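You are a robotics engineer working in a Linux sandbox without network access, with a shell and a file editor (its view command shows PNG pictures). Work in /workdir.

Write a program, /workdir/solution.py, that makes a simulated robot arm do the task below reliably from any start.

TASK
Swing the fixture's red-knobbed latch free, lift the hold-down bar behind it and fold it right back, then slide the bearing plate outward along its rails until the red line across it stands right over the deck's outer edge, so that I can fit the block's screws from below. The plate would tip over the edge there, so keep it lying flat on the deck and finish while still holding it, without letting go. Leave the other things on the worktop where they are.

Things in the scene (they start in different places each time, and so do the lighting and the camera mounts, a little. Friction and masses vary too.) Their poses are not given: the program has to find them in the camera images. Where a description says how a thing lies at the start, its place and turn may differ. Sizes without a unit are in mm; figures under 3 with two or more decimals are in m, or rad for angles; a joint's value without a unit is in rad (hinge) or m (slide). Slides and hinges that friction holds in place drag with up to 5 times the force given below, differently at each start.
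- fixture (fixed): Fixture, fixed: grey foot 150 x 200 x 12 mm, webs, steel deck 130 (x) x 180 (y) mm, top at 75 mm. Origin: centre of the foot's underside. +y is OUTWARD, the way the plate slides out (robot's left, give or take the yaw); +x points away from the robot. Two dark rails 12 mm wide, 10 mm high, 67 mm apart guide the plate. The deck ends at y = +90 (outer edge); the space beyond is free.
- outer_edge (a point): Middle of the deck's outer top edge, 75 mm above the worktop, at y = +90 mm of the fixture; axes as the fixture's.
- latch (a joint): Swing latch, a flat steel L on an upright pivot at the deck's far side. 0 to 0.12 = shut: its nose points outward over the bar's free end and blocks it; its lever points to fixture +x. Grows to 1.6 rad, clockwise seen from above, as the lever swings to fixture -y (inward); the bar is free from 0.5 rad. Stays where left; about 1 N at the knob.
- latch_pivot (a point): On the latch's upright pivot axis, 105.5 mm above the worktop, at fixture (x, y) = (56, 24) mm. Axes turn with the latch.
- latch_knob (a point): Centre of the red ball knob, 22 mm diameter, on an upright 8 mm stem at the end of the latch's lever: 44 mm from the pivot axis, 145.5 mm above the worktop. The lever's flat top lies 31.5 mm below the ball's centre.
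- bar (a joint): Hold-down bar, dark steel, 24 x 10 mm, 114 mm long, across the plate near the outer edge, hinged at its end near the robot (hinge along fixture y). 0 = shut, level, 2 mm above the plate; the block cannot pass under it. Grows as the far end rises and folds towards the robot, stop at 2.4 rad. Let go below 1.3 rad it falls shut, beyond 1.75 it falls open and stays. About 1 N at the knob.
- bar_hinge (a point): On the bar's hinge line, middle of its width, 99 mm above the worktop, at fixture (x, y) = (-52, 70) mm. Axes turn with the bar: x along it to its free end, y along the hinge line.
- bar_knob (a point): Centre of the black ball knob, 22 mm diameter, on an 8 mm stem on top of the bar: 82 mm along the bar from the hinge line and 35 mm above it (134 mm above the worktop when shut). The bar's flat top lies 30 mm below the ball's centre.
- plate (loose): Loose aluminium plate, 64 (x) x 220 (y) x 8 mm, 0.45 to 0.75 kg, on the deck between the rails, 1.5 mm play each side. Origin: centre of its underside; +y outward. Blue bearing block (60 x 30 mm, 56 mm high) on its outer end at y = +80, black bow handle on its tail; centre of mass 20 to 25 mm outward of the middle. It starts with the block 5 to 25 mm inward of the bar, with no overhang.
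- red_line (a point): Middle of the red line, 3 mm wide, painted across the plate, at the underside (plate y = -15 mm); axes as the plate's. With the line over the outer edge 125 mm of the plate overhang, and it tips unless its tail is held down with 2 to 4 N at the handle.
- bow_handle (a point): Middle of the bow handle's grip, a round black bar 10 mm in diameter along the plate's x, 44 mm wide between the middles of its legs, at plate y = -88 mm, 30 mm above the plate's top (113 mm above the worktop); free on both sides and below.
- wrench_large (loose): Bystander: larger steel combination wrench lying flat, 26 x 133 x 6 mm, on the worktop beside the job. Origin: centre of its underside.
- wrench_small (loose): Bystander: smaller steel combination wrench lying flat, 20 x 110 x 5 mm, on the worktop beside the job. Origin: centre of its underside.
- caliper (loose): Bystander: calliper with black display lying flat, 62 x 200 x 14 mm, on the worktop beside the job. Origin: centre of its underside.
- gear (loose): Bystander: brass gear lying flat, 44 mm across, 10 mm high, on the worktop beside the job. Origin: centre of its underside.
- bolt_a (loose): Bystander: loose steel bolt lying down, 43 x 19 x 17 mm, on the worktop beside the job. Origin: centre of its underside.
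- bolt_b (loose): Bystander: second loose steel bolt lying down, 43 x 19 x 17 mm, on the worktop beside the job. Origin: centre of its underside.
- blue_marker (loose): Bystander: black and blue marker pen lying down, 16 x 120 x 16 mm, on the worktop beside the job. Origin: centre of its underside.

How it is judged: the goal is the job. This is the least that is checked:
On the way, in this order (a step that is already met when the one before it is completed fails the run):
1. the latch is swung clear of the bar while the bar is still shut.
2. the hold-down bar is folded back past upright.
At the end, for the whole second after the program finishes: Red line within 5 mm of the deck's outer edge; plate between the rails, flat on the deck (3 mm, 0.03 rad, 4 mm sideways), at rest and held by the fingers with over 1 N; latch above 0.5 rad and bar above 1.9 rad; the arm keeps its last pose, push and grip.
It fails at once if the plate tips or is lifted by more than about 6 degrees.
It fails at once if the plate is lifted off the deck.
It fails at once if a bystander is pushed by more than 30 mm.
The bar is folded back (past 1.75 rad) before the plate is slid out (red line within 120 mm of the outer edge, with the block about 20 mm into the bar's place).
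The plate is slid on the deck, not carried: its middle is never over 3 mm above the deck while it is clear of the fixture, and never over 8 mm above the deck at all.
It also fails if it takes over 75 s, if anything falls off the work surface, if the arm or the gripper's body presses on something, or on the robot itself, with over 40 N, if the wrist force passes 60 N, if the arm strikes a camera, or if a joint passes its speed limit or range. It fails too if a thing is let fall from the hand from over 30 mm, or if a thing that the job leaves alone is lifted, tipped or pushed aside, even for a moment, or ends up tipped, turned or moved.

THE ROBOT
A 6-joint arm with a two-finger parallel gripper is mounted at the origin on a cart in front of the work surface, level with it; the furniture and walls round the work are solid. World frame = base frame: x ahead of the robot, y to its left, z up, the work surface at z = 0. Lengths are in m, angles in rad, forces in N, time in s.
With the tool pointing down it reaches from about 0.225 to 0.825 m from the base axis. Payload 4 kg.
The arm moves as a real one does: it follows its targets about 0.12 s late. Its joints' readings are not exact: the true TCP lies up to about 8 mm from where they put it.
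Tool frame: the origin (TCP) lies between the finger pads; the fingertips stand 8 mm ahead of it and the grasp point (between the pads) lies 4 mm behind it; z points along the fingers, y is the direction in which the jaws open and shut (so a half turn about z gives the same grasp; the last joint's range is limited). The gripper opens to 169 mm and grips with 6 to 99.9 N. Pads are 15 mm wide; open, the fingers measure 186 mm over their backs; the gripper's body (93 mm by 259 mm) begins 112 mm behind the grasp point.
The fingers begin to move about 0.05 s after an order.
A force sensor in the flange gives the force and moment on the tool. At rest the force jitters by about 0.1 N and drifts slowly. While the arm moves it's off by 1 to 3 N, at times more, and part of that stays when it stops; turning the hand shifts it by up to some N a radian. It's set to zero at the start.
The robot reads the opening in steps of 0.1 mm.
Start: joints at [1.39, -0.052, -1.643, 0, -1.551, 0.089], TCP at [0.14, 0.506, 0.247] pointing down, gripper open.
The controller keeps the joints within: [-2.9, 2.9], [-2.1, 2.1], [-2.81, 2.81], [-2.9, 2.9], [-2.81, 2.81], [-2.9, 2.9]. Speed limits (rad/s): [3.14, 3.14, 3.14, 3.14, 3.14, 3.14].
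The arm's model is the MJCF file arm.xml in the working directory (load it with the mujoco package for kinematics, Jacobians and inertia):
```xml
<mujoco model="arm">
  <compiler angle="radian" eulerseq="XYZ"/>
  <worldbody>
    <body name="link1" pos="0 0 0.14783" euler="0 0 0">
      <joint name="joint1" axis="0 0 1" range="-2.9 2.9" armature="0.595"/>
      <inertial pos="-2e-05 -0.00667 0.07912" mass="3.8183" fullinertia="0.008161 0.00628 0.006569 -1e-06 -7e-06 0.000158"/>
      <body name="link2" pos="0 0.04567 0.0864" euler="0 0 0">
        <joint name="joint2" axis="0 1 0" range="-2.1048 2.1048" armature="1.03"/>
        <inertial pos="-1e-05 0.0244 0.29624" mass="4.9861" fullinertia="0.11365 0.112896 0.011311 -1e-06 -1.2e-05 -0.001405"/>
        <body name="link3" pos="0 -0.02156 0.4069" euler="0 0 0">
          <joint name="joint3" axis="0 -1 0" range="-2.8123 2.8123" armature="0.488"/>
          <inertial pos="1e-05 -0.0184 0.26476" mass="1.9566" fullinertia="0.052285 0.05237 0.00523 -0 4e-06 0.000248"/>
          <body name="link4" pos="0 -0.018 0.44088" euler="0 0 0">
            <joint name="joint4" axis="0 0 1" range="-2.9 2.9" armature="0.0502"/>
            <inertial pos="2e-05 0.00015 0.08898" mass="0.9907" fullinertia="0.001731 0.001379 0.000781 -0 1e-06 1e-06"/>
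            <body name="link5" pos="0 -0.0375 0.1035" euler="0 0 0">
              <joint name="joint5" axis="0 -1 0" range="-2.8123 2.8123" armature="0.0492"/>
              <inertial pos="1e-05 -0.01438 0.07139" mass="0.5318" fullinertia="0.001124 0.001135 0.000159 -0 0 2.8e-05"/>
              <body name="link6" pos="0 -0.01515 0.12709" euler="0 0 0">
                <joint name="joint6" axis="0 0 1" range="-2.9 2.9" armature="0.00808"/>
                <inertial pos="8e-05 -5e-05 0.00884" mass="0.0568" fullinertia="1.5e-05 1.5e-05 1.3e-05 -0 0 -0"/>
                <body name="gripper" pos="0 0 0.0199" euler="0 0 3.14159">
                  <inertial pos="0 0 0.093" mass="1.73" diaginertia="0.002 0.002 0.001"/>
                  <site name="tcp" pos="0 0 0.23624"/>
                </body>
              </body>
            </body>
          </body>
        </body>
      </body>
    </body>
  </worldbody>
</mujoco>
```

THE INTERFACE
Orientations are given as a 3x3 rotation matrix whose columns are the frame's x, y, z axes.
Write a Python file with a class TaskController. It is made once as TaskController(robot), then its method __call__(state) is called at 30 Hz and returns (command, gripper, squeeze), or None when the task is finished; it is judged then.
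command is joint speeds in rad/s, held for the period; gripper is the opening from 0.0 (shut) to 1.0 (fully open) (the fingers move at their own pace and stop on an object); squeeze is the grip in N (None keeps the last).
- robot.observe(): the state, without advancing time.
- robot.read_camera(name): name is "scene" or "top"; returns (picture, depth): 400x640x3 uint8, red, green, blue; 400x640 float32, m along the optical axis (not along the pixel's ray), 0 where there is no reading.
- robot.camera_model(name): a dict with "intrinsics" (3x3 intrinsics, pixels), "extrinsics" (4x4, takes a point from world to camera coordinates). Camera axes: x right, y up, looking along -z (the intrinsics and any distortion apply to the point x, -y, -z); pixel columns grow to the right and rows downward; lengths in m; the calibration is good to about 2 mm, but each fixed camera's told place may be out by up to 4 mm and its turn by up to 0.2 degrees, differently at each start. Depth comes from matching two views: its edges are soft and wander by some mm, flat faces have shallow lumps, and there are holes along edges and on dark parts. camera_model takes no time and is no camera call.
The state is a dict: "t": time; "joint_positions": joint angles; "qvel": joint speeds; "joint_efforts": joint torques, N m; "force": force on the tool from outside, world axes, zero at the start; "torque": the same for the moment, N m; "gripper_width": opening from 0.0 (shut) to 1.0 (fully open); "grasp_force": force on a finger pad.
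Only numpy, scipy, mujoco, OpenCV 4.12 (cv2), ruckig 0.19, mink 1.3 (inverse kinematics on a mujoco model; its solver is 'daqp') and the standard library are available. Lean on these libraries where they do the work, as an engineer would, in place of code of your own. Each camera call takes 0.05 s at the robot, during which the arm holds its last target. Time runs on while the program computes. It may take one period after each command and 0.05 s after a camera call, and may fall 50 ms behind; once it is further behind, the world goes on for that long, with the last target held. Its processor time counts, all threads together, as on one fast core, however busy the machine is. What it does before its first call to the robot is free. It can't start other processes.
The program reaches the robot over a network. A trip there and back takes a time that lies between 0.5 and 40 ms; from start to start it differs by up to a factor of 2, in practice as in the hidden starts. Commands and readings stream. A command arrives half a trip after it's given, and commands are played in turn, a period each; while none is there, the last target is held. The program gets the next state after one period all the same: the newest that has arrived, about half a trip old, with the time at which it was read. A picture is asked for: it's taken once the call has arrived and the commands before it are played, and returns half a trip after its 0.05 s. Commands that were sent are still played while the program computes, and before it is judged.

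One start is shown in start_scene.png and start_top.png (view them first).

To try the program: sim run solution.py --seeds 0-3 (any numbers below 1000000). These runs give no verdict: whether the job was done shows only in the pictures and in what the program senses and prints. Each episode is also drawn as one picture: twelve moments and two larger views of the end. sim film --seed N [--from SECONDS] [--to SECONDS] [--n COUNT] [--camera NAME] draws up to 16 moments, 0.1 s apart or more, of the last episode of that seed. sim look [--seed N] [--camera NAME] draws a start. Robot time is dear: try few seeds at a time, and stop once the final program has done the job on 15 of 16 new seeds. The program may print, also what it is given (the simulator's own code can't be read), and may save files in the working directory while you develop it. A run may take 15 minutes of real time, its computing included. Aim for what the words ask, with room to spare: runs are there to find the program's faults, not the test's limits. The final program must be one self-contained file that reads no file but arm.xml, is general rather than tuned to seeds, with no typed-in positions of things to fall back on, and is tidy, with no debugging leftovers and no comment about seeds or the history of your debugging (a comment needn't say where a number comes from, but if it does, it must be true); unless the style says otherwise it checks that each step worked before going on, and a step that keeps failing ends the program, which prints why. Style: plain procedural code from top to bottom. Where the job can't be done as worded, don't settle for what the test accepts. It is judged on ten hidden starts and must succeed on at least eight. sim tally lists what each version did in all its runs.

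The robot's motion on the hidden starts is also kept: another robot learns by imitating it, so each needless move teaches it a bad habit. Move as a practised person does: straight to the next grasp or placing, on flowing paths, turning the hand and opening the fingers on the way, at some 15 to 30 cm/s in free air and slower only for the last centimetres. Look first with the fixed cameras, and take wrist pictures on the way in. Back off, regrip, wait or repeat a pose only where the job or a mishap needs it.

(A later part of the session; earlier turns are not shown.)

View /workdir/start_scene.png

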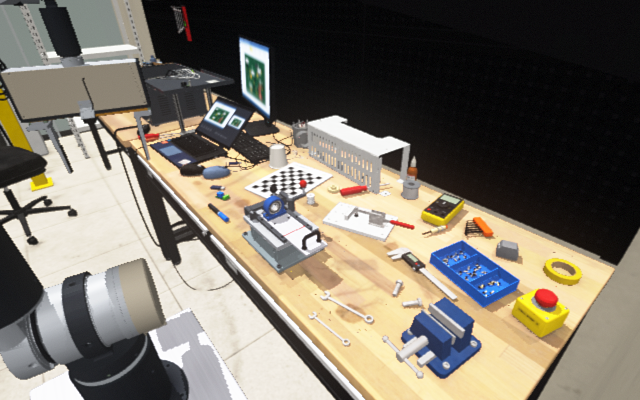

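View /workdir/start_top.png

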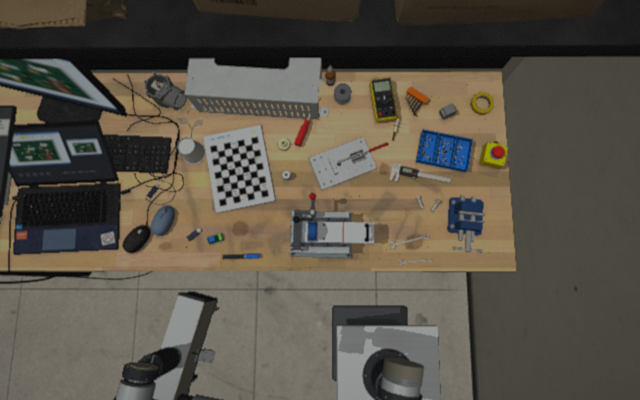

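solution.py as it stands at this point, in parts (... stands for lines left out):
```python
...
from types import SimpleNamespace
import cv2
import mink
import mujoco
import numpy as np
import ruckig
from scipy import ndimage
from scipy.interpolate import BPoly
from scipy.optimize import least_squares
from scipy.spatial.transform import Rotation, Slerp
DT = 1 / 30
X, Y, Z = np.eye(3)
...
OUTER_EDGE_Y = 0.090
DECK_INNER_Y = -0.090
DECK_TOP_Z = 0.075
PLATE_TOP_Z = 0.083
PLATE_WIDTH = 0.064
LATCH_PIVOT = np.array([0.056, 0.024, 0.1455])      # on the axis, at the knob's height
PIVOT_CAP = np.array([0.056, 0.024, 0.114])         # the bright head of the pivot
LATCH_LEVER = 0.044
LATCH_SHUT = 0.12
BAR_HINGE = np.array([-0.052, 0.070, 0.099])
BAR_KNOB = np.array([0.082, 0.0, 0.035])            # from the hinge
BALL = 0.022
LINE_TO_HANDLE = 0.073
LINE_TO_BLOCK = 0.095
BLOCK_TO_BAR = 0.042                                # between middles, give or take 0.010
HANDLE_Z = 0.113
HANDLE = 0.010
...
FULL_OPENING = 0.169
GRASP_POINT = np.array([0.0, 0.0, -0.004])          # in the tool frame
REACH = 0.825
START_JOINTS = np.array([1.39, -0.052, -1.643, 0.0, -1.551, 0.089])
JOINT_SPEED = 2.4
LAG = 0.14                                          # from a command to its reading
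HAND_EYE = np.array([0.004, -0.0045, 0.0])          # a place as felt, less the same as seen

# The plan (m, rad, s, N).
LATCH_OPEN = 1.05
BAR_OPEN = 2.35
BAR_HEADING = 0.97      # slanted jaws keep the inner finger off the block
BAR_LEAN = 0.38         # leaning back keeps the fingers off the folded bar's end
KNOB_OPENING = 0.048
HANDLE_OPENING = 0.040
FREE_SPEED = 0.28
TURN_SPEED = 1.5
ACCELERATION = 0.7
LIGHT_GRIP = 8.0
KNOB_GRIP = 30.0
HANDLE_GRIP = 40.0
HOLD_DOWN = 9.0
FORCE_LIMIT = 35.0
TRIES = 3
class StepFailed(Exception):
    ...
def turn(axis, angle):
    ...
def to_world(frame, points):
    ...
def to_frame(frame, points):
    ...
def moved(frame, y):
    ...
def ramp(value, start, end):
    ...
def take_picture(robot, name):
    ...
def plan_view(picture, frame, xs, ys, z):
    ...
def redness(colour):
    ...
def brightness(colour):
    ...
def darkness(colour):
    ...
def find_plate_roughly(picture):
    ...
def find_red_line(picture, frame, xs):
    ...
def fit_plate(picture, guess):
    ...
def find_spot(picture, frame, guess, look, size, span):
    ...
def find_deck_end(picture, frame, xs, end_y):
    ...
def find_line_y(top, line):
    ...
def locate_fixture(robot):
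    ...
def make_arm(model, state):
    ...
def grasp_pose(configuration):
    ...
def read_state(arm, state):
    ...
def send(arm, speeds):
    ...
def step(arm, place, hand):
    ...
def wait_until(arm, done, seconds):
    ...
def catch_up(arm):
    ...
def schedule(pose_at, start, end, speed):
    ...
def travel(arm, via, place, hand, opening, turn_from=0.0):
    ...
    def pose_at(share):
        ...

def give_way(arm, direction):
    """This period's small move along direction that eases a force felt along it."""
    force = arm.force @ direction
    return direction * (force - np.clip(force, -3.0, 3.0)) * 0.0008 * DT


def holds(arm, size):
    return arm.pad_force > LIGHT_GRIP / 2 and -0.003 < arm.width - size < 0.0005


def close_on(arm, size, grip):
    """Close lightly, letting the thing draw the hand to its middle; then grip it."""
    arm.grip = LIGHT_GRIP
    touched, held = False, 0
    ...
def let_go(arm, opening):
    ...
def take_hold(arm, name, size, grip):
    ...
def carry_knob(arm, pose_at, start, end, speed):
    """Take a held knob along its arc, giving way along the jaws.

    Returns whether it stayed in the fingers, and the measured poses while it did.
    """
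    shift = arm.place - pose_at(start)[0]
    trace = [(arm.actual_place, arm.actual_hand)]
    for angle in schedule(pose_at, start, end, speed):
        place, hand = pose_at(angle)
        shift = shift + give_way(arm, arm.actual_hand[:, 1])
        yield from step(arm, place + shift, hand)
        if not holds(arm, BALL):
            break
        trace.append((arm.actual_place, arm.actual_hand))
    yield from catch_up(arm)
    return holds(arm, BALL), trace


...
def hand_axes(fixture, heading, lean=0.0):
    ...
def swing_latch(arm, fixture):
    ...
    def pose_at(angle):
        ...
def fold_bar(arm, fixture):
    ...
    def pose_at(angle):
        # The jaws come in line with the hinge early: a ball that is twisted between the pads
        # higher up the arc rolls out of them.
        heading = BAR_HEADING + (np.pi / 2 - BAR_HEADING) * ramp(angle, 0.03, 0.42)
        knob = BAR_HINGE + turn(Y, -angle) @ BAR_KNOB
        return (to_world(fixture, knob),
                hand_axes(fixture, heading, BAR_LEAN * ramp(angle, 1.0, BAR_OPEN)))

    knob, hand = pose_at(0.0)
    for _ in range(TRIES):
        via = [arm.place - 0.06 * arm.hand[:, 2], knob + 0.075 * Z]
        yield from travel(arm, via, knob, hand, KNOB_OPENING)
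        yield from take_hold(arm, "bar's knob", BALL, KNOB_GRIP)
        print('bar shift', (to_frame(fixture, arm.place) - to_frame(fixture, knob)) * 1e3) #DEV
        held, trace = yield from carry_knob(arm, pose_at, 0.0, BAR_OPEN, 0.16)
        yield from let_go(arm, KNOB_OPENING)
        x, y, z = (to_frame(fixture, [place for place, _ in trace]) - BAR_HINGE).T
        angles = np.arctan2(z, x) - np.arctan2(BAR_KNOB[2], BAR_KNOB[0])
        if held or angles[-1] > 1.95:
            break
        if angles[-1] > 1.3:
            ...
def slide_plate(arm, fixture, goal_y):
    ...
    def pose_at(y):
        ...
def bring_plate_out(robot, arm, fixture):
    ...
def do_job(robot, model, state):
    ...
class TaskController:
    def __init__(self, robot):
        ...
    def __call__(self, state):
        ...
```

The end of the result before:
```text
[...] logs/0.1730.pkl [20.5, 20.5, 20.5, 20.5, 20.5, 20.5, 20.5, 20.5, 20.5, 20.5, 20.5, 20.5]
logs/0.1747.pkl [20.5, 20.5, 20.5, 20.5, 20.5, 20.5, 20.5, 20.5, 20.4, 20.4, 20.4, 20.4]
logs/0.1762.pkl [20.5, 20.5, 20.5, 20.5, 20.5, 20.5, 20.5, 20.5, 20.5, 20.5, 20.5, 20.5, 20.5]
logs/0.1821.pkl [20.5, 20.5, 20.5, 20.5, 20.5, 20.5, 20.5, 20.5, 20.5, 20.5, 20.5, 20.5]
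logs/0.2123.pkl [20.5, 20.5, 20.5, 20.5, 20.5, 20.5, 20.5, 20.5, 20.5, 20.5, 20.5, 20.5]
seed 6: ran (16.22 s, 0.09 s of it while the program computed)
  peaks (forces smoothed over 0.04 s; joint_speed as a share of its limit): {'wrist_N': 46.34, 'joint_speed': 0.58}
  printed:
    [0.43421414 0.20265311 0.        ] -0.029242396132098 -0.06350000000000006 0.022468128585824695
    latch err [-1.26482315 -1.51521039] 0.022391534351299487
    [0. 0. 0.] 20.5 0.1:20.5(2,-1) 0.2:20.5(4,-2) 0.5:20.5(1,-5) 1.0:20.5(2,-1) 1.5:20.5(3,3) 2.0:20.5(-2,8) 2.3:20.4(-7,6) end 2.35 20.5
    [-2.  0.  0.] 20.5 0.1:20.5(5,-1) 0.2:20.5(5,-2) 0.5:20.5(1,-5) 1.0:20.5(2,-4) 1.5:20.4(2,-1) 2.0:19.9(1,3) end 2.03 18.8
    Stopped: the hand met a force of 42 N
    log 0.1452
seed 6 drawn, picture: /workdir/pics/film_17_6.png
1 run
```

```bash
cd /workdir; cat solution.py dev/wrap.txt > dev/exp.py; cat >> dev/exp.py <<'E'

def fold_bar(arm, fixture):
    def pose_at(angle):
        heading = BAR_HEADING + (np.pi / 2 - BAR_HEADING) * ramp(angle, 0.03, 0.42)
        knob = BAR_HINGE + turn(Y, -angle) @ BAR_KNOB
        h = hand_axes(fixture, heading, BAR_LEAN * ramp(angle, 1.0, BAR_OPEN))
        return to_world(fixture, knob) + h @ off, h
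    p = to_world(fixture, [0, -0.04, PLATE_TOP_Z + 0.012 + 0.008])
    yield from travel(arm, [arm.place + .08 * Z, p + .12 * Z], p, hand_axes(fixture, np.pi / 2), 0.0, .5)
    yield from wait_until(arm, lambda: False, .2); f0 = arm.force[2]
    while arm.force[2] - f0 < 3: yield from step(arm, arm.place - Z * 0.00025, arm.hand)
    print('touch z error (reading - true)', (arm.actual_place[2] - PLATE_TOP_Z - 0.012) * 1e3)
    first = True
    for off in np.array([(3,0,0),(5,0,0),(7,0,0),(3,0,4),(3,0,-3),(0,0,4),(9,0,0)]) * 1e-3:
        knob, hand = pose_at(0.0)
        yield from travel(arm, [arm.place + 0.12 * Z, knob + 0.1 * Z] if first else [], knob, hand, KNOB_OPENING)
        first = False
        if not (yield from close_on(arm, BALL, KNOB_GRIP)):
            print(off, 'miss'); yield from let_go(arm, KNOB_OPENING); continue
        shift = arm.place - knob; out = []; w0 = arm.width
        for i, a in enumerate(schedule(pose_at, 0, BAR_OPEN, .16)):
            p, h = pose_at(a); shift = shift + give_way(arm, arm.actual_hand[:, 1])
            yield from step(arm, p + shift, h)
            if i % 8 == 7: out.append('%.1f:%.1f(%.0f,%.0f)' % (a, arm.width * 1e3, *(arm.force @ turn(Z, fixture.yaw))[[0, 2]]))
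            if arm.width < min(w0, .0205) - 0.00025: break
        yield from catch_up(arm)
        print(off * 1e3, '%.1f' % (w0 * 1e3), *out, 'end %.2f %.1f' % (a, arm.width * 1e3))
        for b in schedule(pose_at, a, 0.03, .16):
            p, h = pose_at(b); shift = shift + give_way(arm, arm.actual_hand[:, 1])
            yield from step(arm, p + shift, h)
            if arm.width < 0.017: print('lost going back', b); break
        yield from catch_up(arm)
        yield from let_go(arm, KNOB_OPENING)
        if 1.5 < b: break
        first = b > 0.04
    raise StepFailed('experiment over')
E
python -c "
import solution as S
from types import SimpleNamespace as N
print(S.hand_axes(N(yaw=0),1.5708).round(2))"; sim run dev/exp.py --seeds 6
```

```text
[[ 1. -0.  0.]
 [-0. -1.  0.]
 [ 0.  0. -1.]]
seed 6: ran (27.62 s, 0.09 s of it while the program computed)
  peaks (forces smoothed over 0.04 s; joint_speed as a share of its limit): {'wrist_N': 22.31, 'joint_speed': 0.56}
  printed:
    [0.43421414 0.20265311 0.        ] -0.029242396132098 -0.06350000000000006 0.022468128585824695
    latch err [-1.26482315 -1.51521039] 0.022391534351299487
    touch z error (reading - true) 1.919112798987179
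    [3. 0. 0.] 20.5 0.1:20.5(2,-0) 0.2:20.5(5,-2) 0.5:20.5(1,-5) 1.0:20.5(3,-1) 1.5:20.5(3,4) 2.0:20.5(-2,9) 2.3:20.5(-6,6) end 2.35 20.5
    [5. 0. 0.] 20.5 0.1:20.5(1,-2) 0.2:20.5(2,-4) 0.5:20.5(-1,-6) 1.0:20.5(2,-4) 1.5:20.5(4,-0) 2.0:20.5(2,4) 2.3:20.5(-2,5) end 2.35 20.5
    lost going back 0.738739494667418
    [0.007 0.    0.   ] miss
    [0.003 0.    0.004] miss
    [ 0.003  0.    -0.003] miss
    [0.    0.    0.004] miss
    [0.009 0.    0.   ] miss
    Stopped: experiment over
    log 0.1452
seed 6 drawn, picture: /workdir/pics/film_18_6.png
1 run
```

```bash
cd /workdir; sim film --seed 6 --from 14.5 --to 20.5 --n 12 --camera scene
```

View /workdir/pics/film_18_6.png

```text
picture: /workdir/pics/part_1_6.png
```

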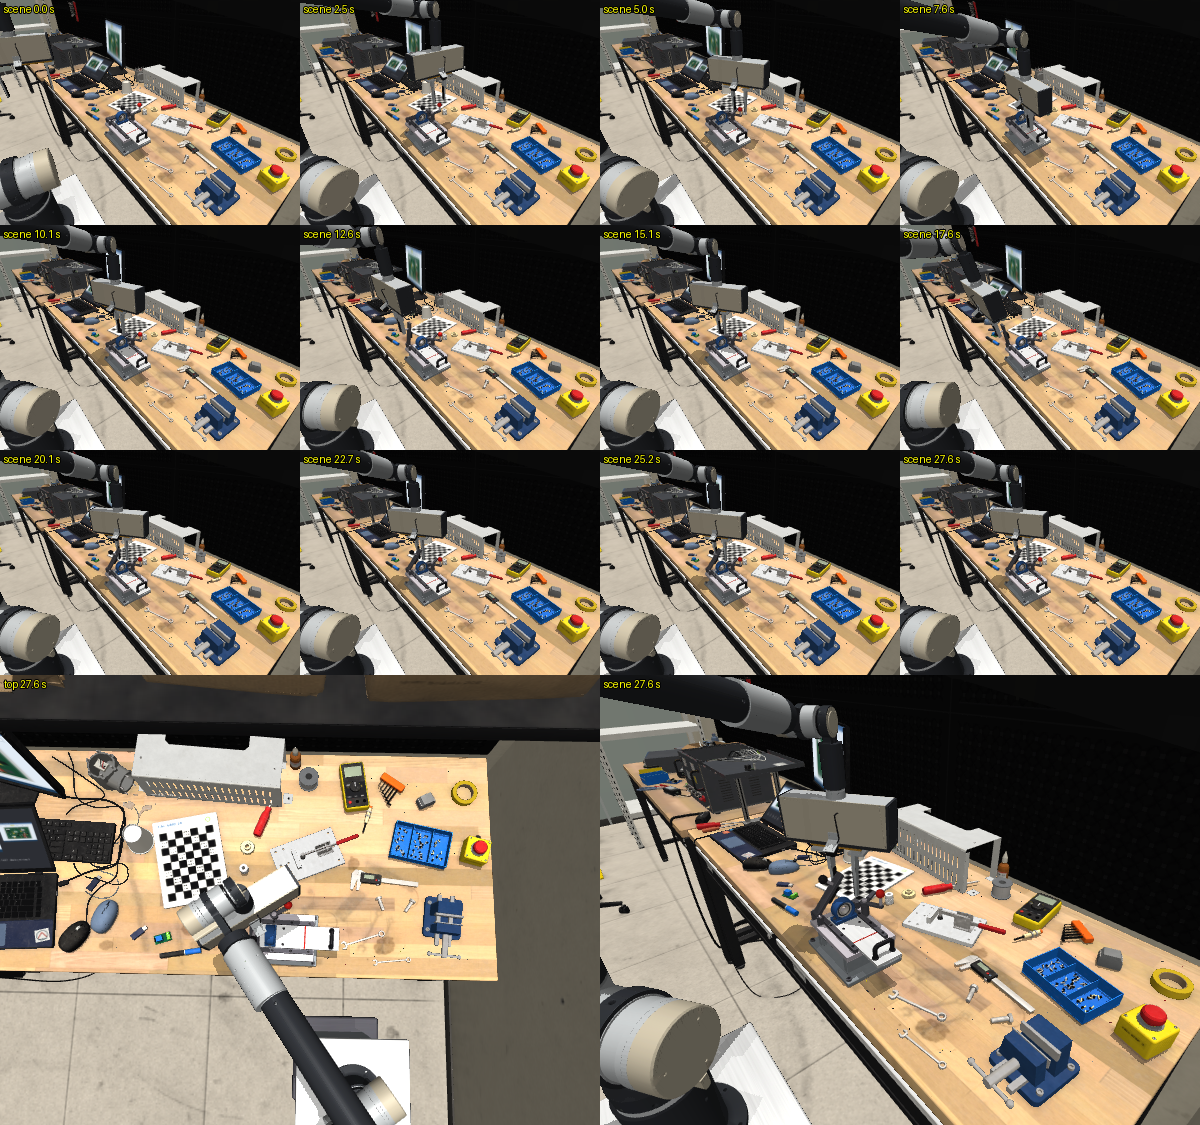

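```bash
cd /workdir; python - <<'E'
s=open('solution.py').read()
def rep(a,b):
    global s
    assert s.count(a)==1,a
    s=s.replace(a,b)
rep('''        knob = BAR_HINGE + turn(Y, -angle) @ BAR_KNOB
        return (to_world(fixture, knob),
                hand_axes(fixture, heading, BAR_LEAN * ramp(angle, 1.0, BAR_OPEN)))
''','''        hand = hand_axes(fixture, heading, BAR_LEAN * ramp(angle, 1.0, BAR_OPEN))
        knob = to_world(fixture, BAR_HINGE + turn(Y, -angle) @ BAR_KNOB)
        return knob + BAR_CREEP / 2 * hand[:, 0], hand
''')
rep("KNOB_OPENING = 0.048","BAR_CREEP = 0.006       # the ball falls back across the pads by this much on its way over\nKNOB_OPENING = 0.048")
rep('''def holds(arm, size):
    return arm.pad_force > LIGHT_GRIP / 2 and -0.003 < arm.width - size < 0.0005
''','''def holds(arm, size, slack=0.003):
    """Whether the pads press on a thing of this size, or up to slack narrower."""
    return arm.pad_force > LIGHT_GRIP / 2 and -slack < arm.width - size < 0.0005
''')
rep("        if not holds(arm, BALL):","        if not holds(arm, BALL, BALL / 3):")
rep("    return holds(arm, BALL), trace","    return holds(arm, BALL, BALL / 3), trace")
rep("angles[-1] > 1.3:","angles[-1] > 1.2:")
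rep('''    yield from catch_up(arm)
    return holds''','''    yield from catch_up(arm)
    return holds''')
s=''.join(l for l in s.splitlines(True) if '#DEV' not in l)
open('solution.py','w').write(s)
E
cat solution.py; awk 'length>100' solution.py
```

```text
"""Free the latch, fold the bar back and slide the plate out to its red line.

The fixed cameras find the fixture. The hand then corrects that estimate by feel: while it
holds a knob it gives way along its jaws, which shows where the knob really is.
The steps are generators that yield one command a period; do_job() runs them in order.
"""
from types import SimpleNamespace

import cv2
import mink
import mujoco
import numpy as np
import ruckig
from scipy import ndimage
from scipy.interpolate import BPoly
from scipy.optimize import least_squares
from scipy.spatial.transform import Rotation, Slerp

DT = 1 / 30
X, Y, Z = np.eye(3)

# The job's dimensions in the fixture's frame (m, rad).
OUTER_EDGE_Y = 0.090
DECK_INNER_Y = -0.090
DECK_TOP_Z = 0.075
PLATE_TOP_Z = 0.083
PLATE_WIDTH = 0.064
LATCH_PIVOT = np.array([0.056, 0.024, 0.1455])      # on the axis, at the knob's height
PIVOT_CAP = np.array([0.056, 0.024, 0.114])         # the bright head of the pivot
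LATCH_LEVER = 0.044
LATCH_SHUT = 0.12
BAR_HINGE = np.array([-0.052, 0.070, 0.099])
BAR_KNOB = np.array([0.082, 0.0, 0.035])            # from the hinge
BALL = 0.022
LINE_TO_HANDLE = 0.073
LINE_TO_BLOCK = 0.095
BLOCK_TO_BAR = 0.042                                # between middles, give or take 0.010
HANDLE_Z = 0.113
HANDLE = 0.010

# The robot.
FULL_OPENING = 0.169
GRASP_POINT = np.array([0.0, 0.0, -0.004])          # in the tool frame
REACH = 0.825
START_JOINTS = np.array([1.39, -0.052, -1.643, 0.0, -1.551, 0.089])
JOINT_SPEED = 2.4
LAG = 0.14                                          # from a command to its reading
HAND_EYE = np.array([0.004, -0.0045, 0.0])          # a place as felt, less the same as seen

# The plan (m, rad, s, N).
LATCH_OPEN = 1.05
BAR_OPEN = 2.35
BAR_HEADING = 0.97      # slanted jaws keep the inner finger off the block
BAR_LEAN = 0.38         # leaning back keeps the fingers off the folded bar's end
BAR_CREEP = 0.006       # the ball falls back across the pads by this much on its way over
KNOB_OPENING = 0.048
HANDLE_OPENING = 0.040
FREE_SPEED = 0.28
TURN_SPEED = 1.5
ACCELERATION = 0.7
LIGHT_GRIP = 8.0
KNOB_GRIP = 30.0
HANDLE_GRIP = 40.0
HOLD_DOWN = 9.0
FORCE_LIMIT = 35.0
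TRIES = 3


class StepFailed(Exception):
    """The job cannot go on; the message says why."""


def turn(axis, angle):
    return Rotation.from_rotvec(axis * angle).as_matrix()


def to_world(frame, points):
    return frame.origin + np.asarray(points) @ turn(Z, frame.yaw).T


def to_frame(frame, points):
    return (np.asarray(points) - frame.origin) @ turn(Z, frame.yaw)


def moved(frame, y):
    """A new frame, y further along this one's y axis."""
    return SimpleNamespace(origin=to_world(frame, y * Y), yaw=frame.yaw)


def ramp(value, start, end):
    """Rise smoothly from 0 to 1 as value goes from start to end."""
    s = np.clip((value - start) / (end - start), 0.0, 1.0)
    return s * s * (3 - 2 * s)


# ---------------------------------------------------------------- seeing

def take_picture(robot, name):
    colour, depth = robot.read_camera(name)
    model = robot.camera_model(name)
    return SimpleNamespace(colour=colour.astype(np.float32), depth=depth,
                           lens=np.asarray(model["intrinsics"]),
                           pose=np.asarray(model["extrinsics"]))


def plan_view(picture, frame, xs, ys, z):
    """The picture's colours on the level grid xs by ys of a frame, at height z."""
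    grid = np.stack(np.broadcast_arrays(xs[:, None], ys[None, :], z), axis=-1)
    seen = to_world(frame, grid) @ picture.pose[:3, :3].T + picture.pose[:3, 3]
    pixels = (seen * [1, -1, -1]) @ picture.lens.T
    pixels = (pixels[..., :2] / pixels[..., 2:]).astype(np.float32)
    return cv2.remap(picture.colour, pixels, None, cv2.INTER_CUBIC)


def redness(colour):
    return (colour[..., 0] - colour[..., 1]) / (colour.sum(axis=-1) + 10)


def brightness(colour):
    return colour.mean(axis=-1)


def darkness(colour):
    return -np.log(np.abs(brightness(colour)) + 10)


def find_plate_roughly(picture):
    """The red line's frame, from the raised flat patch that carries a blue block."""
    rows, columns = np.indices(picture.depth.shape)
    rays = np.stack([columns, rows, np.ones_like(rows)], axis=-1) @ np.linalg.inv(picture.lens).T
    seen = rays * picture.depth[..., None] * [1, -1, -1]
    points = (seen - picture.pose[:3, 3]) @ picture.pose[:3, :3]
    x, y, z = np.moveaxis(points, -1, 0)
    red, green, blue = np.moveaxis(picture.colour, -1, 0)
    labels, count = ndimage.label(
        (picture.depth > 0) & (z > 0.055) & (z < 0.17) & (np.hypot(x, y) < REACH))
    block = (blue > 1.6 * red) & (blue > 1.2 * green) & (blue > 30) & (z > 0.10)
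    deck = np.abs(z - PLATE_TOP_Z) < 0.018
    score = np.minimum(12 * np.bincount(labels[block], minlength=count + 1),
                       np.bincount(labels[deck], minlength=count + 1))
    score[0] = 0
    if score.max() < 400:
        raise StepFailed("no deck with a blue block on it is in sight")
    patch = labels == score.argmax()
    outline = points[patch][:, :2]
    block_centre = points[patch & block][:, :2].mean(axis=0)
    outward = np.linalg.eigh(np.cov(outline.T))[1][:, -1]
    outward *= np.sign(outward @ (block_centre - outline.mean(axis=0)))
    return SimpleNamespace(origin=np.append(block_centre - LINE_TO_BLOCK * outward, 0.0),
                           yaw=np.arctan2(-outward[0], outward[1]))


def find_red_line(picture, frame, xs):
    """The red line's y in a frame that lies near it, seen over the strip xs."""
    ys = np.arange(-0.02, 0.02, 0.0005)
    colours = plan_view(picture, frame, xs, ys, PLATE_TOP_Z).mean(axis=0)
    profile = ndimage.gaussian_filter1d(redness(colours), 3)
    profile -= np.median(profile)
    if profile.max() < 0.02:
        raise StepFailed("the plate's red line is not in sight")
    return np.average(ys, weights=np.clip(profile - profile.max() / 2, 0, None))


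def fit_plate(picture, guess):
    """Refine the red line's frame on the plate's two long edges and the line itself."""
    frame = SimpleNamespace(origin=guess.origin, yaw=guess.yaw)
    xs, ys = np.arange(-0.05, 0.05, 0.00025), np.arange(-0.09, 0.065, 0.001)
    sides = np.array([[-1], [1]])
    for span in (0.014, 0.007, 0.004):
        # The blue channel sets bare aluminium off best against both rails and wood.
        view = plan_view(picture, frame, xs, ys, PLATE_TOP_Z)[..., 2]
        slope = ndimage.gaussian_filter1d(view, 4, axis=0, order=1)
        edges = []
        for side in (-1, 1):
            near = np.abs(xs - side * PLATE_WIDTH / 2) < span
            edges.append(xs[near][np.argmax(-side * slope[near], axis=0)])
        middle, skew, width = least_squares(
            lambda p: (edges - (p[0] + p[1] * ys + sides * p[2] / 2)).ravel() * 1000,
            [0.0, 0.0, PLATE_WIDTH], loss="soft_l1").x
        frame.origin, frame.yaw = to_world(frame, middle * X), frame.yaw - skew
        line_y = find_red_line(picture, frame, np.arange(-0.024, 0.025, 0.002))
        frame.origin = to_world(frame, line_y * Y)
    if abs(width - PLATE_WIDTH) > 0.005:
        raise StepFailed("the plate's edges do not match its width")
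    return frame


def find_spot(picture, frame, guess, look, size, span):
    """The place within span of guess, in a frame, where a round spot has most of a look."""
    grid = np.arange(-0.04, 0.04, 0.0005)
    view = look(plan_view(picture, frame, guess[0] + grid, guess[1] + grid, guess[2]))
    blur = size / 4 / 0.0005
    score = ndimage.gaussian_filter(view, blur) - ndimage.gaussian_filter(view, 2 * blur)
    score[(np.abs(grid)[:, None] > 0.006) | (np.abs(grid)[None, :] > span)] = -np.inf
    i, j = np.unravel_index(score.argmax(), score.shape)
    return guess + [grid[i], grid[j], 0.0]


def find_deck_end(picture, frame, xs, end_y):
    """How far along y the bright deck's end lies from end_y, seen over the strips xs."""
    offsets = np.arange(-0.02, 0.02, 0.00025)
    profile = plan_view(picture, frame, xs, end_y + offsets, DECK_TOP_Z)[..., 2].mean(axis=0)
    fall = -np.sign(end_y) * ndimage.gaussian_filter1d(profile, 4, order=1)
    near = np.abs(offsets) < 0.007
    return offsets[near][fall[near].argmax()]


def find_line_y(top, line):
    """The red line's y in the fixture: first from the bar's knob, then from sharper marks."""
    guess = (BAR_HINGE + BAR_KNOB) * [1, 0, 1] + (LINE_TO_BLOCK + BLOCK_TO_BAR) * Y
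    line_y = BAR_HINGE[1] - find_spot(top, line, guess, darkness, BALL, 0.018)[1]
    rough = moved(line, -line_y)
    beside_rails = np.arange(0.048, 0.062, 0.001)
    return line_y - np.median([
        find_spot(top, rough, PIVOT_CAP, brightness, 0.010, 0.007)[1] - PIVOT_CAP[1],
        find_deck_end(top, rough, np.append(-beside_rails, beside_rails), DECK_INNER_Y),
        find_deck_end(top, rough, np.arange(-0.03, 0.02, 0.001), OUTER_EDGE_Y)])


def locate_fixture(robot):
    """The fixture's frame, with the latch's angle and the red line's y in it."""
    top, scene = take_picture(robot, "top"), take_picture(robot, "scene")
    from_top = fit_plate(top, find_plate_roughly(top))
    from_scene = fit_plate(scene, from_top)
    line_y = find_line_y(top, from_top)
    knob = find_spot(top, moved(from_top, -line_y), LATCH_PIVOT + LATCH_LEVER * X,
                     redness, BALL, 0.012)
    lever = knob - LATCH_PIVOT

    # Each camera's mounting error is its own, so their mean is better than either.
    line = SimpleNamespace(origin=(from_top.origin + from_scene.origin) / 2 + HAND_EYE,
                           yaw=(from_top.yaw + from_scene.yaw) / 2)
    fixture = moved(line, -line_y)
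    fixture.line_y = line_y
    fixture.latch = np.clip(np.arctan2(-lever[1], lever[0]), 0.0, LATCH_SHUT)
    fixture.edge_in_scene = moved(from_scene, OUTER_EDGE_Y - line_y)
    return fixture


# ---------------------------------------------------------------- moving

def make_arm(model, state):
    """The arm's targets (joints, grasp point, hand, fingers) and its newest readings."""
    # At the start the joints read a few mrad off the pose that the controller is holding.
    joints = np.array(state["joint_positions"])
    joints = np.where(np.abs(joints - START_JOINTS) < 0.01, START_JOINTS, joints)
    arm = SimpleNamespace(
        target=mink.Configuration(model, joints), actual=mink.Configuration(model),
        task=mink.FrameTask("tcp", "site", position_cost=1.0, orientation_cost=0.5),
        limits=[mink.ConfigurationLimit(model, min_distance_from_limits=0.03),
                mink.VelocityLimit(model, {model.joint(i).name: JOINT_SPEED for i in range(6)})],
        opening=FULL_OPENING, grip=LIGHT_GRIP, tare=np.zeros(3))
    arm.place, arm.hand = grasp_pose(arm.target)
    read_state(arm, state)
    return arm


def grasp_pose(configuration):
    pose = configuration.get_transform_frame_to_world("tcp", "site")
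    return pose.apply(GRASP_POINT), pose.rotation().as_matrix()


def read_state(arm, state):
    arm.actual.update(np.array(state["joint_positions"]))
    arm.actual_place, arm.actual_hand = grasp_pose(arm.actual)
    arm.still = np.abs(state["qvel"]).max() < 0.03
    arm.force = np.array(state["force"]) - arm.tare
    arm.width = state["gripper_width"] * FULL_OPENING
    arm.pad_force = state["grasp_force"]


def send(arm, speeds):
    """Spend one period at these joint speeds and read the state that follows."""
    arm.target.integrate_inplace(speeds, DT)
    read_state(arm, (yield speeds, arm.opening / FULL_OPENING, arm.grip))


def step(arm, place, hand):
    """Spend one period taking the grasp point to place and the tool's axes to hand."""
    arm.place, arm.hand = place, hand
    arm.task.set_target(mink.SE3.from_rotation_and_translation(
        mink.SO3.from_matrix(hand), place - hand @ GRASP_POINT))
    yield from send(arm, mink.solve_ik(arm.target, [arm.task], DT, "daqp",
                                       damping=1e-6, limits=arm.limits))
    force = np.linalg.norm(arm.force)
    if force > FORCE_LIMIT:
        # The target runs ahead of the arm: take it back so that the arm stops pressing.
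        back = np.clip((arm.actual.q - arm.target.q) / (2 * DT), -JOINT_SPEED, JOINT_SPEED)
        for _ in range(2):
            yield from send(arm, back)
        raise StepFailed(f"the hand met a force of {force:.0f} N")


def wait_until(arm, done, seconds):
    for _ in range(round(seconds / DT)):
        if done():
            return
        yield from step(arm, arm.place, arm.hand)


def catch_up(arm):
    """Let the arm, which follows late, come to its target."""
    yield from wait_until(
        arm, lambda: arm.still or np.linalg.norm(arm.actual_place - arm.place) < 0.003, 0.25)


def schedule(pose_at, start, end, speed):
    """Values from start to end, one a period, that take the hand along pose_at(value).

    The move is jerk-limited from rest to rest, and slows where the path bends or the hand turns.
    """
    values = np.linspace(start, end, 81)
    places, hands = map(np.array, zip(*map(pose_at, values)))
    moves = np.diff(places, axis=0)
    lengths = np.linalg.norm(moves, axis=1) + 1e-9
    bends = np.linalg.norm(np.cross(moves, np.gradient(moves, axis=0)), axis=1) / lengths
    turns = Rotation.from_matrix(hands[1:] @ hands[:-1].transpose(0, 2, 1)).magnitude()
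    spans = np.max([lengths / speed, np.sqrt(bends / ACCELERATION), turns / TURN_SPEED], axis=0)
    clock = np.append(0, np.cumsum(ndimage.gaussian_filter1d(spans, 3)))

    move, trajectory = ruckig.InputParameter(1), ruckig.Trajectory(1)
    move.current_position, move.target_position = [0.0], [clock[-1]]
    move.max_velocity, move.max_acceleration, move.max_jerk = [1.0], [2.5], [14.0]
    ruckig.Ruckig(1).calculate(move, trajectory)
    times = np.linspace(0, trajectory.duration, int(np.ceil(trajectory.duration / DT)) + 1)
    return np.interp([trajectory.at_time(t)[0][0] for t in times[1:]], clock, values)


def travel(arm, via, place, hand, opening, turn_from=0.0):
    """Fly to place on one Bezier curve with the control points via, turning on the way."""
    curve = BPoly(np.array([arm.place, *via, place])[:, None, :], [0, 1])
    hands = Slerp([0, 1], Rotation.from_matrix([arm.hand, hand]))

    def pose_at(share):
        return curve(share), hands(ramp(share, turn_from, 0.9)).as_matrix()

    for share in schedule(pose_at, 0.0, 1.0, FREE_SPEED):
        if share > turn_from:
            arm.opening = opening
        yield from step(arm, *pose_at(share))
    yield from catch_up(arm)


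def give_way(arm, direction):
    """This period's small move along direction that eases a force felt along it."""
    force = arm.force @ direction
    return direction * (force - np.clip(force, -3.0, 3.0)) * 0.0008 * DT


def holds(arm, size, slack=0.003):
    """Whether the pads press on a thing of this size, or up to slack narrower."""
    return arm.pad_force > LIGHT_GRIP / 2 and -slack < arm.width - size < 0.0005


def close_on(arm, size, grip):
    """Close lightly, letting the thing draw the hand to its middle; then grip it."""
    arm.grip = LIGHT_GRIP
    touched, held = False, 0
    for _ in range(round(1.5 / DT)):
        arm.opening = max(0.0, arm.opening - 0.14 * DT)
        touched = touched or arm.pad_force > 0.5
        if touched:
            yield from step(arm, arm.place + 0.3 * (arm.actual_place - arm.place), arm.hand)
        else:
            # The sensor's zero shifts as the hand turns, so take it anew before each touch.
            arm.tare = arm.tare + 0.5 * arm.force
            yield from step(arm, arm.place, arm.hand)
        held = held + 1 if holds(arm, size) else 0
        if held == 2:
            arm.opening, arm.grip = 0.0, grip
        if held == 5:
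            return True
        if arm.width < size / 2:
            break
    return False


def let_go(arm, opening):
    arm.opening = opening
    yield from wait_until(arm, lambda: arm.width > 0.6 * opening, 0.5)


def take_hold(arm, name, size, grip):
    """Grip the thing between the open fingers; after a miss, try a pad's half-width aside."""
    place, opening = arm.place, arm.opening
    if (yield from close_on(arm, size, grip)):
        return
    for aside in (0.007, -0.007):
        print(f"Missed the {name}; trying again beside it.")
        yield from let_go(arm, opening)
        yield from travel(arm, [], place + aside * arm.hand[:, 0], arm.hand, opening)
        if (yield from close_on(arm, size, grip)):
            return
    raise StepFailed(f"the fingers keep missing the {name}")


def carry_knob(arm, pose_at, start, end, speed):
    """Take a held knob along its arc, giving way along the jaws.

    Returns whether it stayed in the fingers, and the measured poses while it did.
    """
    shift = arm.place - pose_at(start)[0]
    trace = [(arm.actual_place, arm.actual_hand)]
    for angle in schedule(pose_at, start, end, speed):
        place, hand = pose_at(angle)
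        shift = shift + give_way(arm, arm.actual_hand[:, 1])
        yield from step(arm, place + shift, hand)
        if not holds(arm, BALL, BALL / 3):
            break
        trace.append((arm.actual_place, arm.actual_hand))
    yield from catch_up(arm)
    return holds(arm, BALL, BALL / 3), trace


# ---------------------------------------------------------------- the job

def hand_axes(fixture, heading, lean=0.0):
    """Fingers down, jaws turned clockwise from fixture x by heading, wrist leant to -x."""
    down = np.column_stack([Y, X, -Z])
    return turn(Z, fixture.yaw) @ turn(Y, -lean) @ turn(Z, -heading) @ down


def swing_latch(arm, fixture):
    """Turn the latch with the jaws in line with its lever, and feel where its pivot is."""
    def pose_at(angle):
        knob = LATCH_PIVOT + turn(Z, -angle) @ (LATCH_LEVER * X)
        return to_world(fixture, knob), hand_axes(fixture, angle)

    angle, trace = fixture.latch, []
    knob, hand = pose_at(angle)
    yield from travel(arm, [knob + 0.12 * Z, knob + 0.08 * Z], knob, hand, KNOB_OPENING)
    for _ in range(TRIES):
        yield from take_hold(arm, "latch's knob", BALL, KNOB_GRIP)
        held, poses = yield from carry_knob(arm, pose_at, angle, LATCH_OPEN, 0.07)
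        trace += poses
        yield from let_go(arm, KNOB_OPENING)
        if held:
            break
        print("The latch's knob slipped; taking it again.")
        lever = to_frame(fixture, trace[-1][0]) - LATCH_PIVOT
        angle = np.clip(np.arctan2(-lever[1], lever[0]) - 0.15, 0.0, LATCH_OPEN - 0.2)
        yield from travel(arm, [], *pose_at(angle), KNOB_OPENING)
    else:
        raise StepFailed("the latch's knob keeps slipping out of the fingers")

    # Along the jaws the grasp point stayed one lever's length from the true pivot.
    places, hands = map(np.array, zip(*trace))
    jaws = hands[:, :, 1]
    misses = np.sum(jaws * (places - to_world(fixture, LATCH_PIVOT)), axis=1) - LATCH_LEVER
    error = np.linalg.lstsq(jaws[:, :2], misses, rcond=0.05)[0]
    fixture.origin = fixture.origin + np.append(error, 0.0)


def fold_bar(arm, fixture):
    """Lift the bar over to just short of its stop, and feel where it lies along fixture y."""
    def pose_at(angle):
        # The jaws come in line with the hinge early: a ball that is twisted between the pads
        # higher up the arc rolls out of them.
        heading = BAR_HEADING + (np.pi / 2 - BAR_HEADING) * ramp(angle, 0.03, 0.42)
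        hand = hand_axes(fixture, heading, BAR_LEAN * ramp(angle, 1.0, BAR_OPEN))
        knob = to_world(fixture, BAR_HINGE + turn(Y, -angle) @ BAR_KNOB)
        return knob + BAR_CREEP / 2 * hand[:, 0], hand

    knob, hand = pose_at(0.0)
    for _ in range(TRIES):
        via = [arm.place - 0.06 * arm.hand[:, 2], knob + 0.075 * Z]
        yield from travel(arm, via, knob, hand, KNOB_OPENING)
        yield from take_hold(arm, "bar's knob", BALL, KNOB_GRIP)
        held, trace = yield from carry_knob(arm, pose_at, 0.0, BAR_OPEN, 0.16)
        yield from let_go(arm, KNOB_OPENING)
        x, y, z = (to_frame(fixture, [place for place, _ in trace]) - BAR_HINGE).T
        angles = np.arctan2(z, x) - np.arctan2(BAR_KNOB[2], BAR_KNOB[0])
        if held or angles[-1] > 1.95:
            break
        if angles[-1] > 1.2:
            raise StepFailed("the bar slipped near upright, where it may have gone either way")
        print("The bar slipped and fell shut; taking it again.")
    else:
        raise StepFailed("the bar's knob keeps slipping out of the fingers")

    fixture.origin = to_world(fixture, np.mean(y[(angles > 0.5) & (angles < 1.2)]) * Y)


def slide_plate(arm, fixture, goal_y):
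    """Push the held handle to goal_y, following the rails and pressing once over the deck."""
    start = to_frame(fixture, arm.actual_place)
    outward = turn(Z, fixture.yaw) @ Y
    hand, shift = arm.hand, arm.place - arm.actual_place

    def pose_at(y):
        return to_world(fixture, [start[0], y, start[2]]), hand

    due_y, steady = start[1], 0
    for y in [*schedule(pose_at, start[1], goal_y, 0.10), *[goal_y] * round(2.5 / DT)]:
        actual_y = to_frame(fixture, arm.actual_place)[1]
        # The arm is springy, so its target has to lead by as much as friction holds it back.
        shift = shift + outward * (due_y - actual_y) * 3.0 * DT
        due_y += (y - due_y) * DT / LAG
        # While the handle overhangs the deck's inner end, pressing would tip the plate back.
        press = 2.0 + (HOLD_DOWN - 2.0) * ramp(actual_y, DECK_INNER_Y, DECK_INNER_Y + 0.03)
        shift = shift + Z * (arm.force[2] - press) * 0.0006 * DT + give_way(arm, hand[:, 0])
        yield from step(arm, pose_at(y)[0] + shift, hand)
        if not holds(arm, HANDLE):
            raise StepFailed("the handle slipped in the fingers")
        there = abs(actual_y - goal_y) < 0.001 and abs(arm.force[2] - HOLD_DOWN) < 3.0
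        steady = steady + 1 if there and arm.still else 0
        if steady == 3:
            return
    raise StepFailed("the plate did not come to rest at its place, pressed on the deck")


def bring_plate_out(robot, arm, fixture):
    """Take the handle and slide the plate until the camera sees the line over the edge."""
    handle = to_world(fixture, [0.0, fixture.line_y - LINE_TO_HANDLE, HANDLE_Z])
    back = -arm.hand[:, 2]
    via = [arm.place + 0.10 * back, arm.place + 0.12 * back, handle + 0.12 * Z, handle + 0.08 * Z]
    yield from travel(arm, via, handle, hand_axes(fixture, np.pi / 2), HANDLE_OPENING, 0.2)
    yield from take_hold(arm, "plate's handle", HANDLE, HANDLE_GRIP)

    goal_y = OUTER_EDGE_Y - LINE_TO_HANDLE
    for _ in range(TRIES):
        yield from slide_plate(arm, fixture, goal_y)
        # The fingers hide the far half of the line from the scene camera.
        miss = find_red_line(take_picture(robot, "scene"), fixture.edge_in_scene,
                             np.arange(-0.026, -0.007, 0.001))
        if abs(miss) < 0.0035:
            print(f"Done: the red line is seen {miss * 1000:+.1f} mm from the outer edge.")
            return
        goal_y -= miss
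    raise StepFailed("the red line will not come over the outer edge")


def do_job(robot, model, state):
    for tries_left in reversed(range(TRIES)):
        try:
            fixture = locate_fixture(robot)
            break
        except StepFailed:
            if not tries_left:
                raise
    arm = make_arm(model, state)
    yield from swing_latch(arm, fixture)
    yield from fold_bar(arm, fixture)
    yield from bring_plate_out(robot, arm, fixture)


class TaskController:
    def __init__(self, robot):
        self.robot = robot
        self.model = mujoco.MjModel.from_xml_path("arm.xml")
        self.job = None

    def __call__(self, state):
        try:
            if self.job is None:
                self.job = do_job(self.robot, self.model, state)
                return next(self.job)
            return self.job.send(state)
        except StepFailed as reason:
            print("Stopped:", reason)
        except StopIteration:
            pass
        return None
```

```bash
cd /workdir; sim run solution.py --seeds 100-107 | grep -v 'printed\|drawn' | sed 's/(forces.*limit)//'
```

```text
seed 100: ran (15.37 s, 0.09 s of it while the program computed)
  peaks : {'wrist_N': 13.62, 'joint_speed': 0.57}
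    Done: the red line is seen -0.9 mm from the outer edge.
seed 101: ran (15.09 s, 0.11 s of it while the program computed)
  peaks : {'wrist_N': 11.55, 'joint_speed': 0.54}
    Done: the red line is seen -1.5 mm from the outer edge.
seed 102: ran (15.01 s, 0.09 s of it while the program computed)
  peaks : {'wrist_N': 13.14, 'joint_speed': 0.57}
    Done: the red line is seen -1.2 mm from the outer edge.
seed 103: ran (15.46 s, 0.11 s of it while the program computed)
  peaks : {'wrist_N': 14.9, 'joint_speed': 0.58}
    Done: the red line is seen -1.8 mm from the outer edge.
seed 104: ran (15.22 s, 0.11 s of it while the program computed)
  peaks : {'wrist_N': 12.93, 'joint_speed': 0.55}
    Done: the red line is seen -2.6 mm from the outer edge.
seed 105: ran (15.27 s, 0.09 s of it while the program computed)
  peaks : {'wrist_N': 14.15, 'joint_speed': 0.55}
    Done: the red line is seen -1.8 mm from the outer edge.
seed 106: ran (15.45 s, 0.13 s of it while the program computed)
  peaks : {'wrist_N': 13.19, 'joint_speed': 0.56}
    Done: the red line is seen -0.3 mm from the outer edge.
seed 107: ran (15.13 s, 0.12 s of it while the program computed)
  peaks : {'wrist_N': 14.12, 'joint_speed': 0.57}
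    Done: the red line is seen -2.1 mm from the outer edge.
8 run
```

```bash
cd /workdir; sim run solution.py --seeds 108-115 | grep -v 'printed\|drawn' | sed 's/(forces.*limit)//'; python - <<'E'
import cv2,glob,numpy as np
t=[]
for s in range(100,116):
    im=cv2.imread(glob.glob(f'pics/film_*_{s}.png')[0]); c=cv2.resize(im[810:1000,770:980],None,fx=1.9,fy=1.9,interpolation=cv2.INTER_CUBIC)
    cv2.putText(c,str(s),(5,20),0,.7,(0,255,255),2); t.append(c)
cv2.imwrite('pics/ends.png',np.vstack([np.hstack(t[i:i+4]) for i in range(0,16,4)]))
E
sim tally
```

View /workdir/pics/ends.png

```text
seed 108: ran (15.32 s, 0.1 s of it while the program computed)
  peaks : {'wrist_N': 11.89, 'joint_speed': 0.57}
    Done: the red line is seen -1.9 mm from the outer edge.
seed 109: ran (15.13 s, 0.08 s of it while the program computed)
  peaks : {'wrist_N': 13.97, 'joint_speed': 0.58}
    Done: the red line is seen -1.6 mm from the outer edge.
seed 110: ran (15.24 s, 0.09 s of it while the program computed)
  peaks : {'wrist_N': 13.88, 'joint_speed': 0.57}
    Done: the red line is seen -2.9 mm from the outer edge.
seed 111: ran (15.48 s, 0.1 s of it while the program computed)
  peaks : {'wrist_N': 18.87, 'joint_speed': 0.55}
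    Done: the red line is seen -1.7 mm from the outer edge.
seed 112: ran (15.13 s, 0.08 s of it while the program computed)
  peaks : {'wrist_N': 11.89, 'joint_speed': 0.57}
    Done: the red line is seen -1.9 mm from the outer edge.
seed 113: ran (15.1 s, 0.08 s of it while the program computed)
  peaks : {'wrist_N': 15.76, 'joint_speed': 0.57}
    Done: the red line is seen -1.0 mm from the outer edge.
seed 114: ran (15.24 s, 0.09 s of it while the program computed)
  peaks : {'wrist_N': 15.7, 'joint_speed': 0.55}
    Done: the red line is seen +0.9 mm from the outer edge.
seed 115: ran (15.53 s, 0.12 s of it while the program computed)
  peaks : {'wrist_N': 16.96, 'joint_speed': 0.57}
    Done: the red line is seen -1.1 mm from the outer edge.
8 run
version 1, dev/cap.py: 6 runs, on seeds 0-5; peak wrist force 0 N, highest fall 0 mm, largest shift of a thing to be left alone 0 mm
version 2, dev/run.py: 1 runs, on seeds 0; peak wrist force 54 N, highest fall 0 mm, largest shift of a thing to be left alone 0 mm
version 3, dev/run.py: 2 runs, on seeds 0-1; peak wrist force 13 N, highest fall 0 mm, largest shift of a thing to be left alone 0 mm
version 4, dev/run.py: 4 runs, on seeds 2-5; peak wrist force 16 N, highest fall 0 mm, largest shift of a thing to be left alone 0 mm
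version 5, dev/fault.py: 1 runs, on seeds 6; peak wrist force 14 N, highest fall 0 mm, largest shift of a thing to be left alone 0 mm
version 6, dev/run.py: 2 runs, on seeds 7-8; peak wrist force 14 N, highest fall 0 mm, largest shift of a thing to be left alone 0 mm
version 7, dev/exp.py: 1 runs, on seeds 6; peak wrist force 46 N, highest fall 0 mm, largest shift of a thing to be left alone 0 mm
version 8, dev/exp.py: 1 runs, on seeds 6; peak wrist force 22 N, highest fall 0 mm, largest shift of a thing to be left alone 0 mm
version 9, solution.py as it stands: 16 runs, on seeds 100-115; peak wrist force 19 N, highest fall 0 mm, largest shift of a thing to be left alone 0 mm
```

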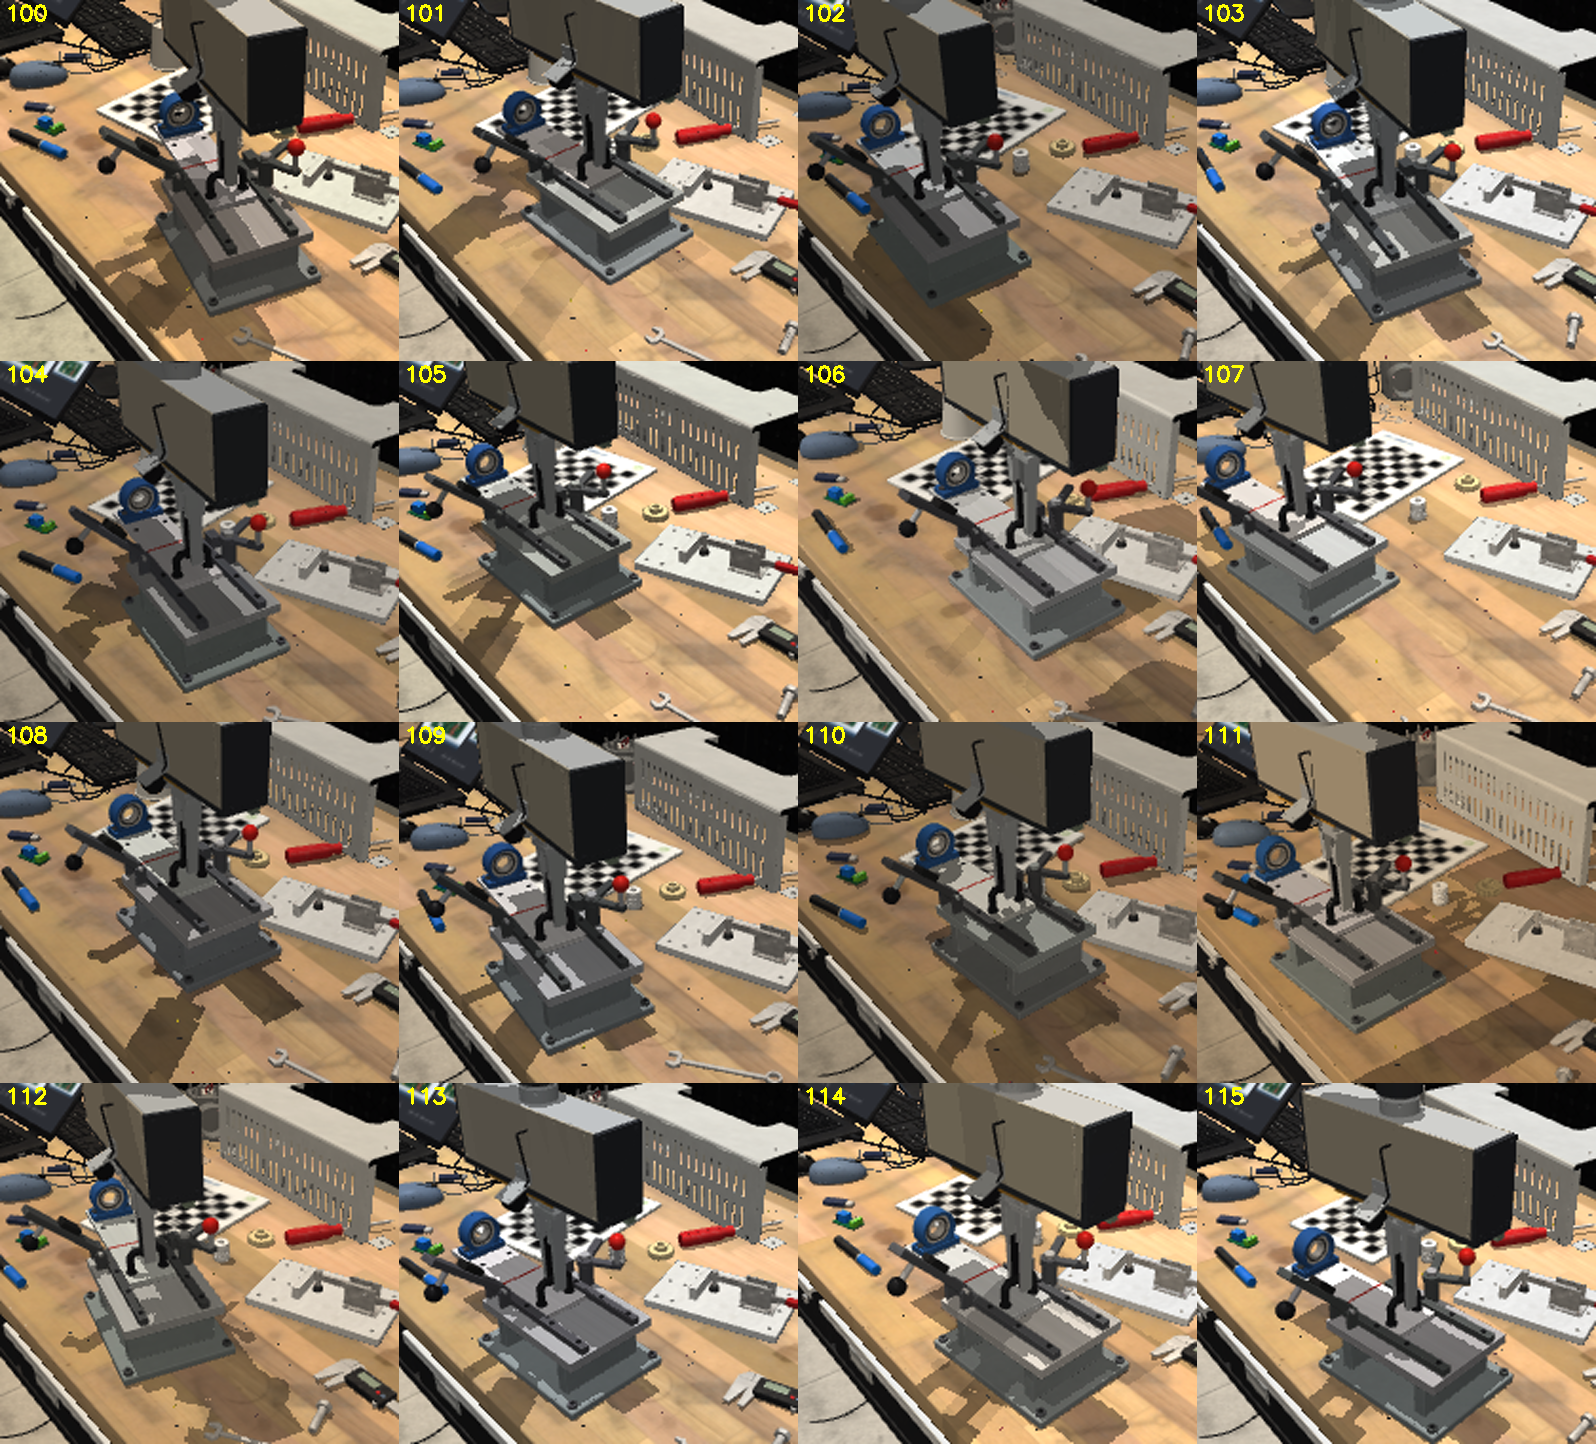

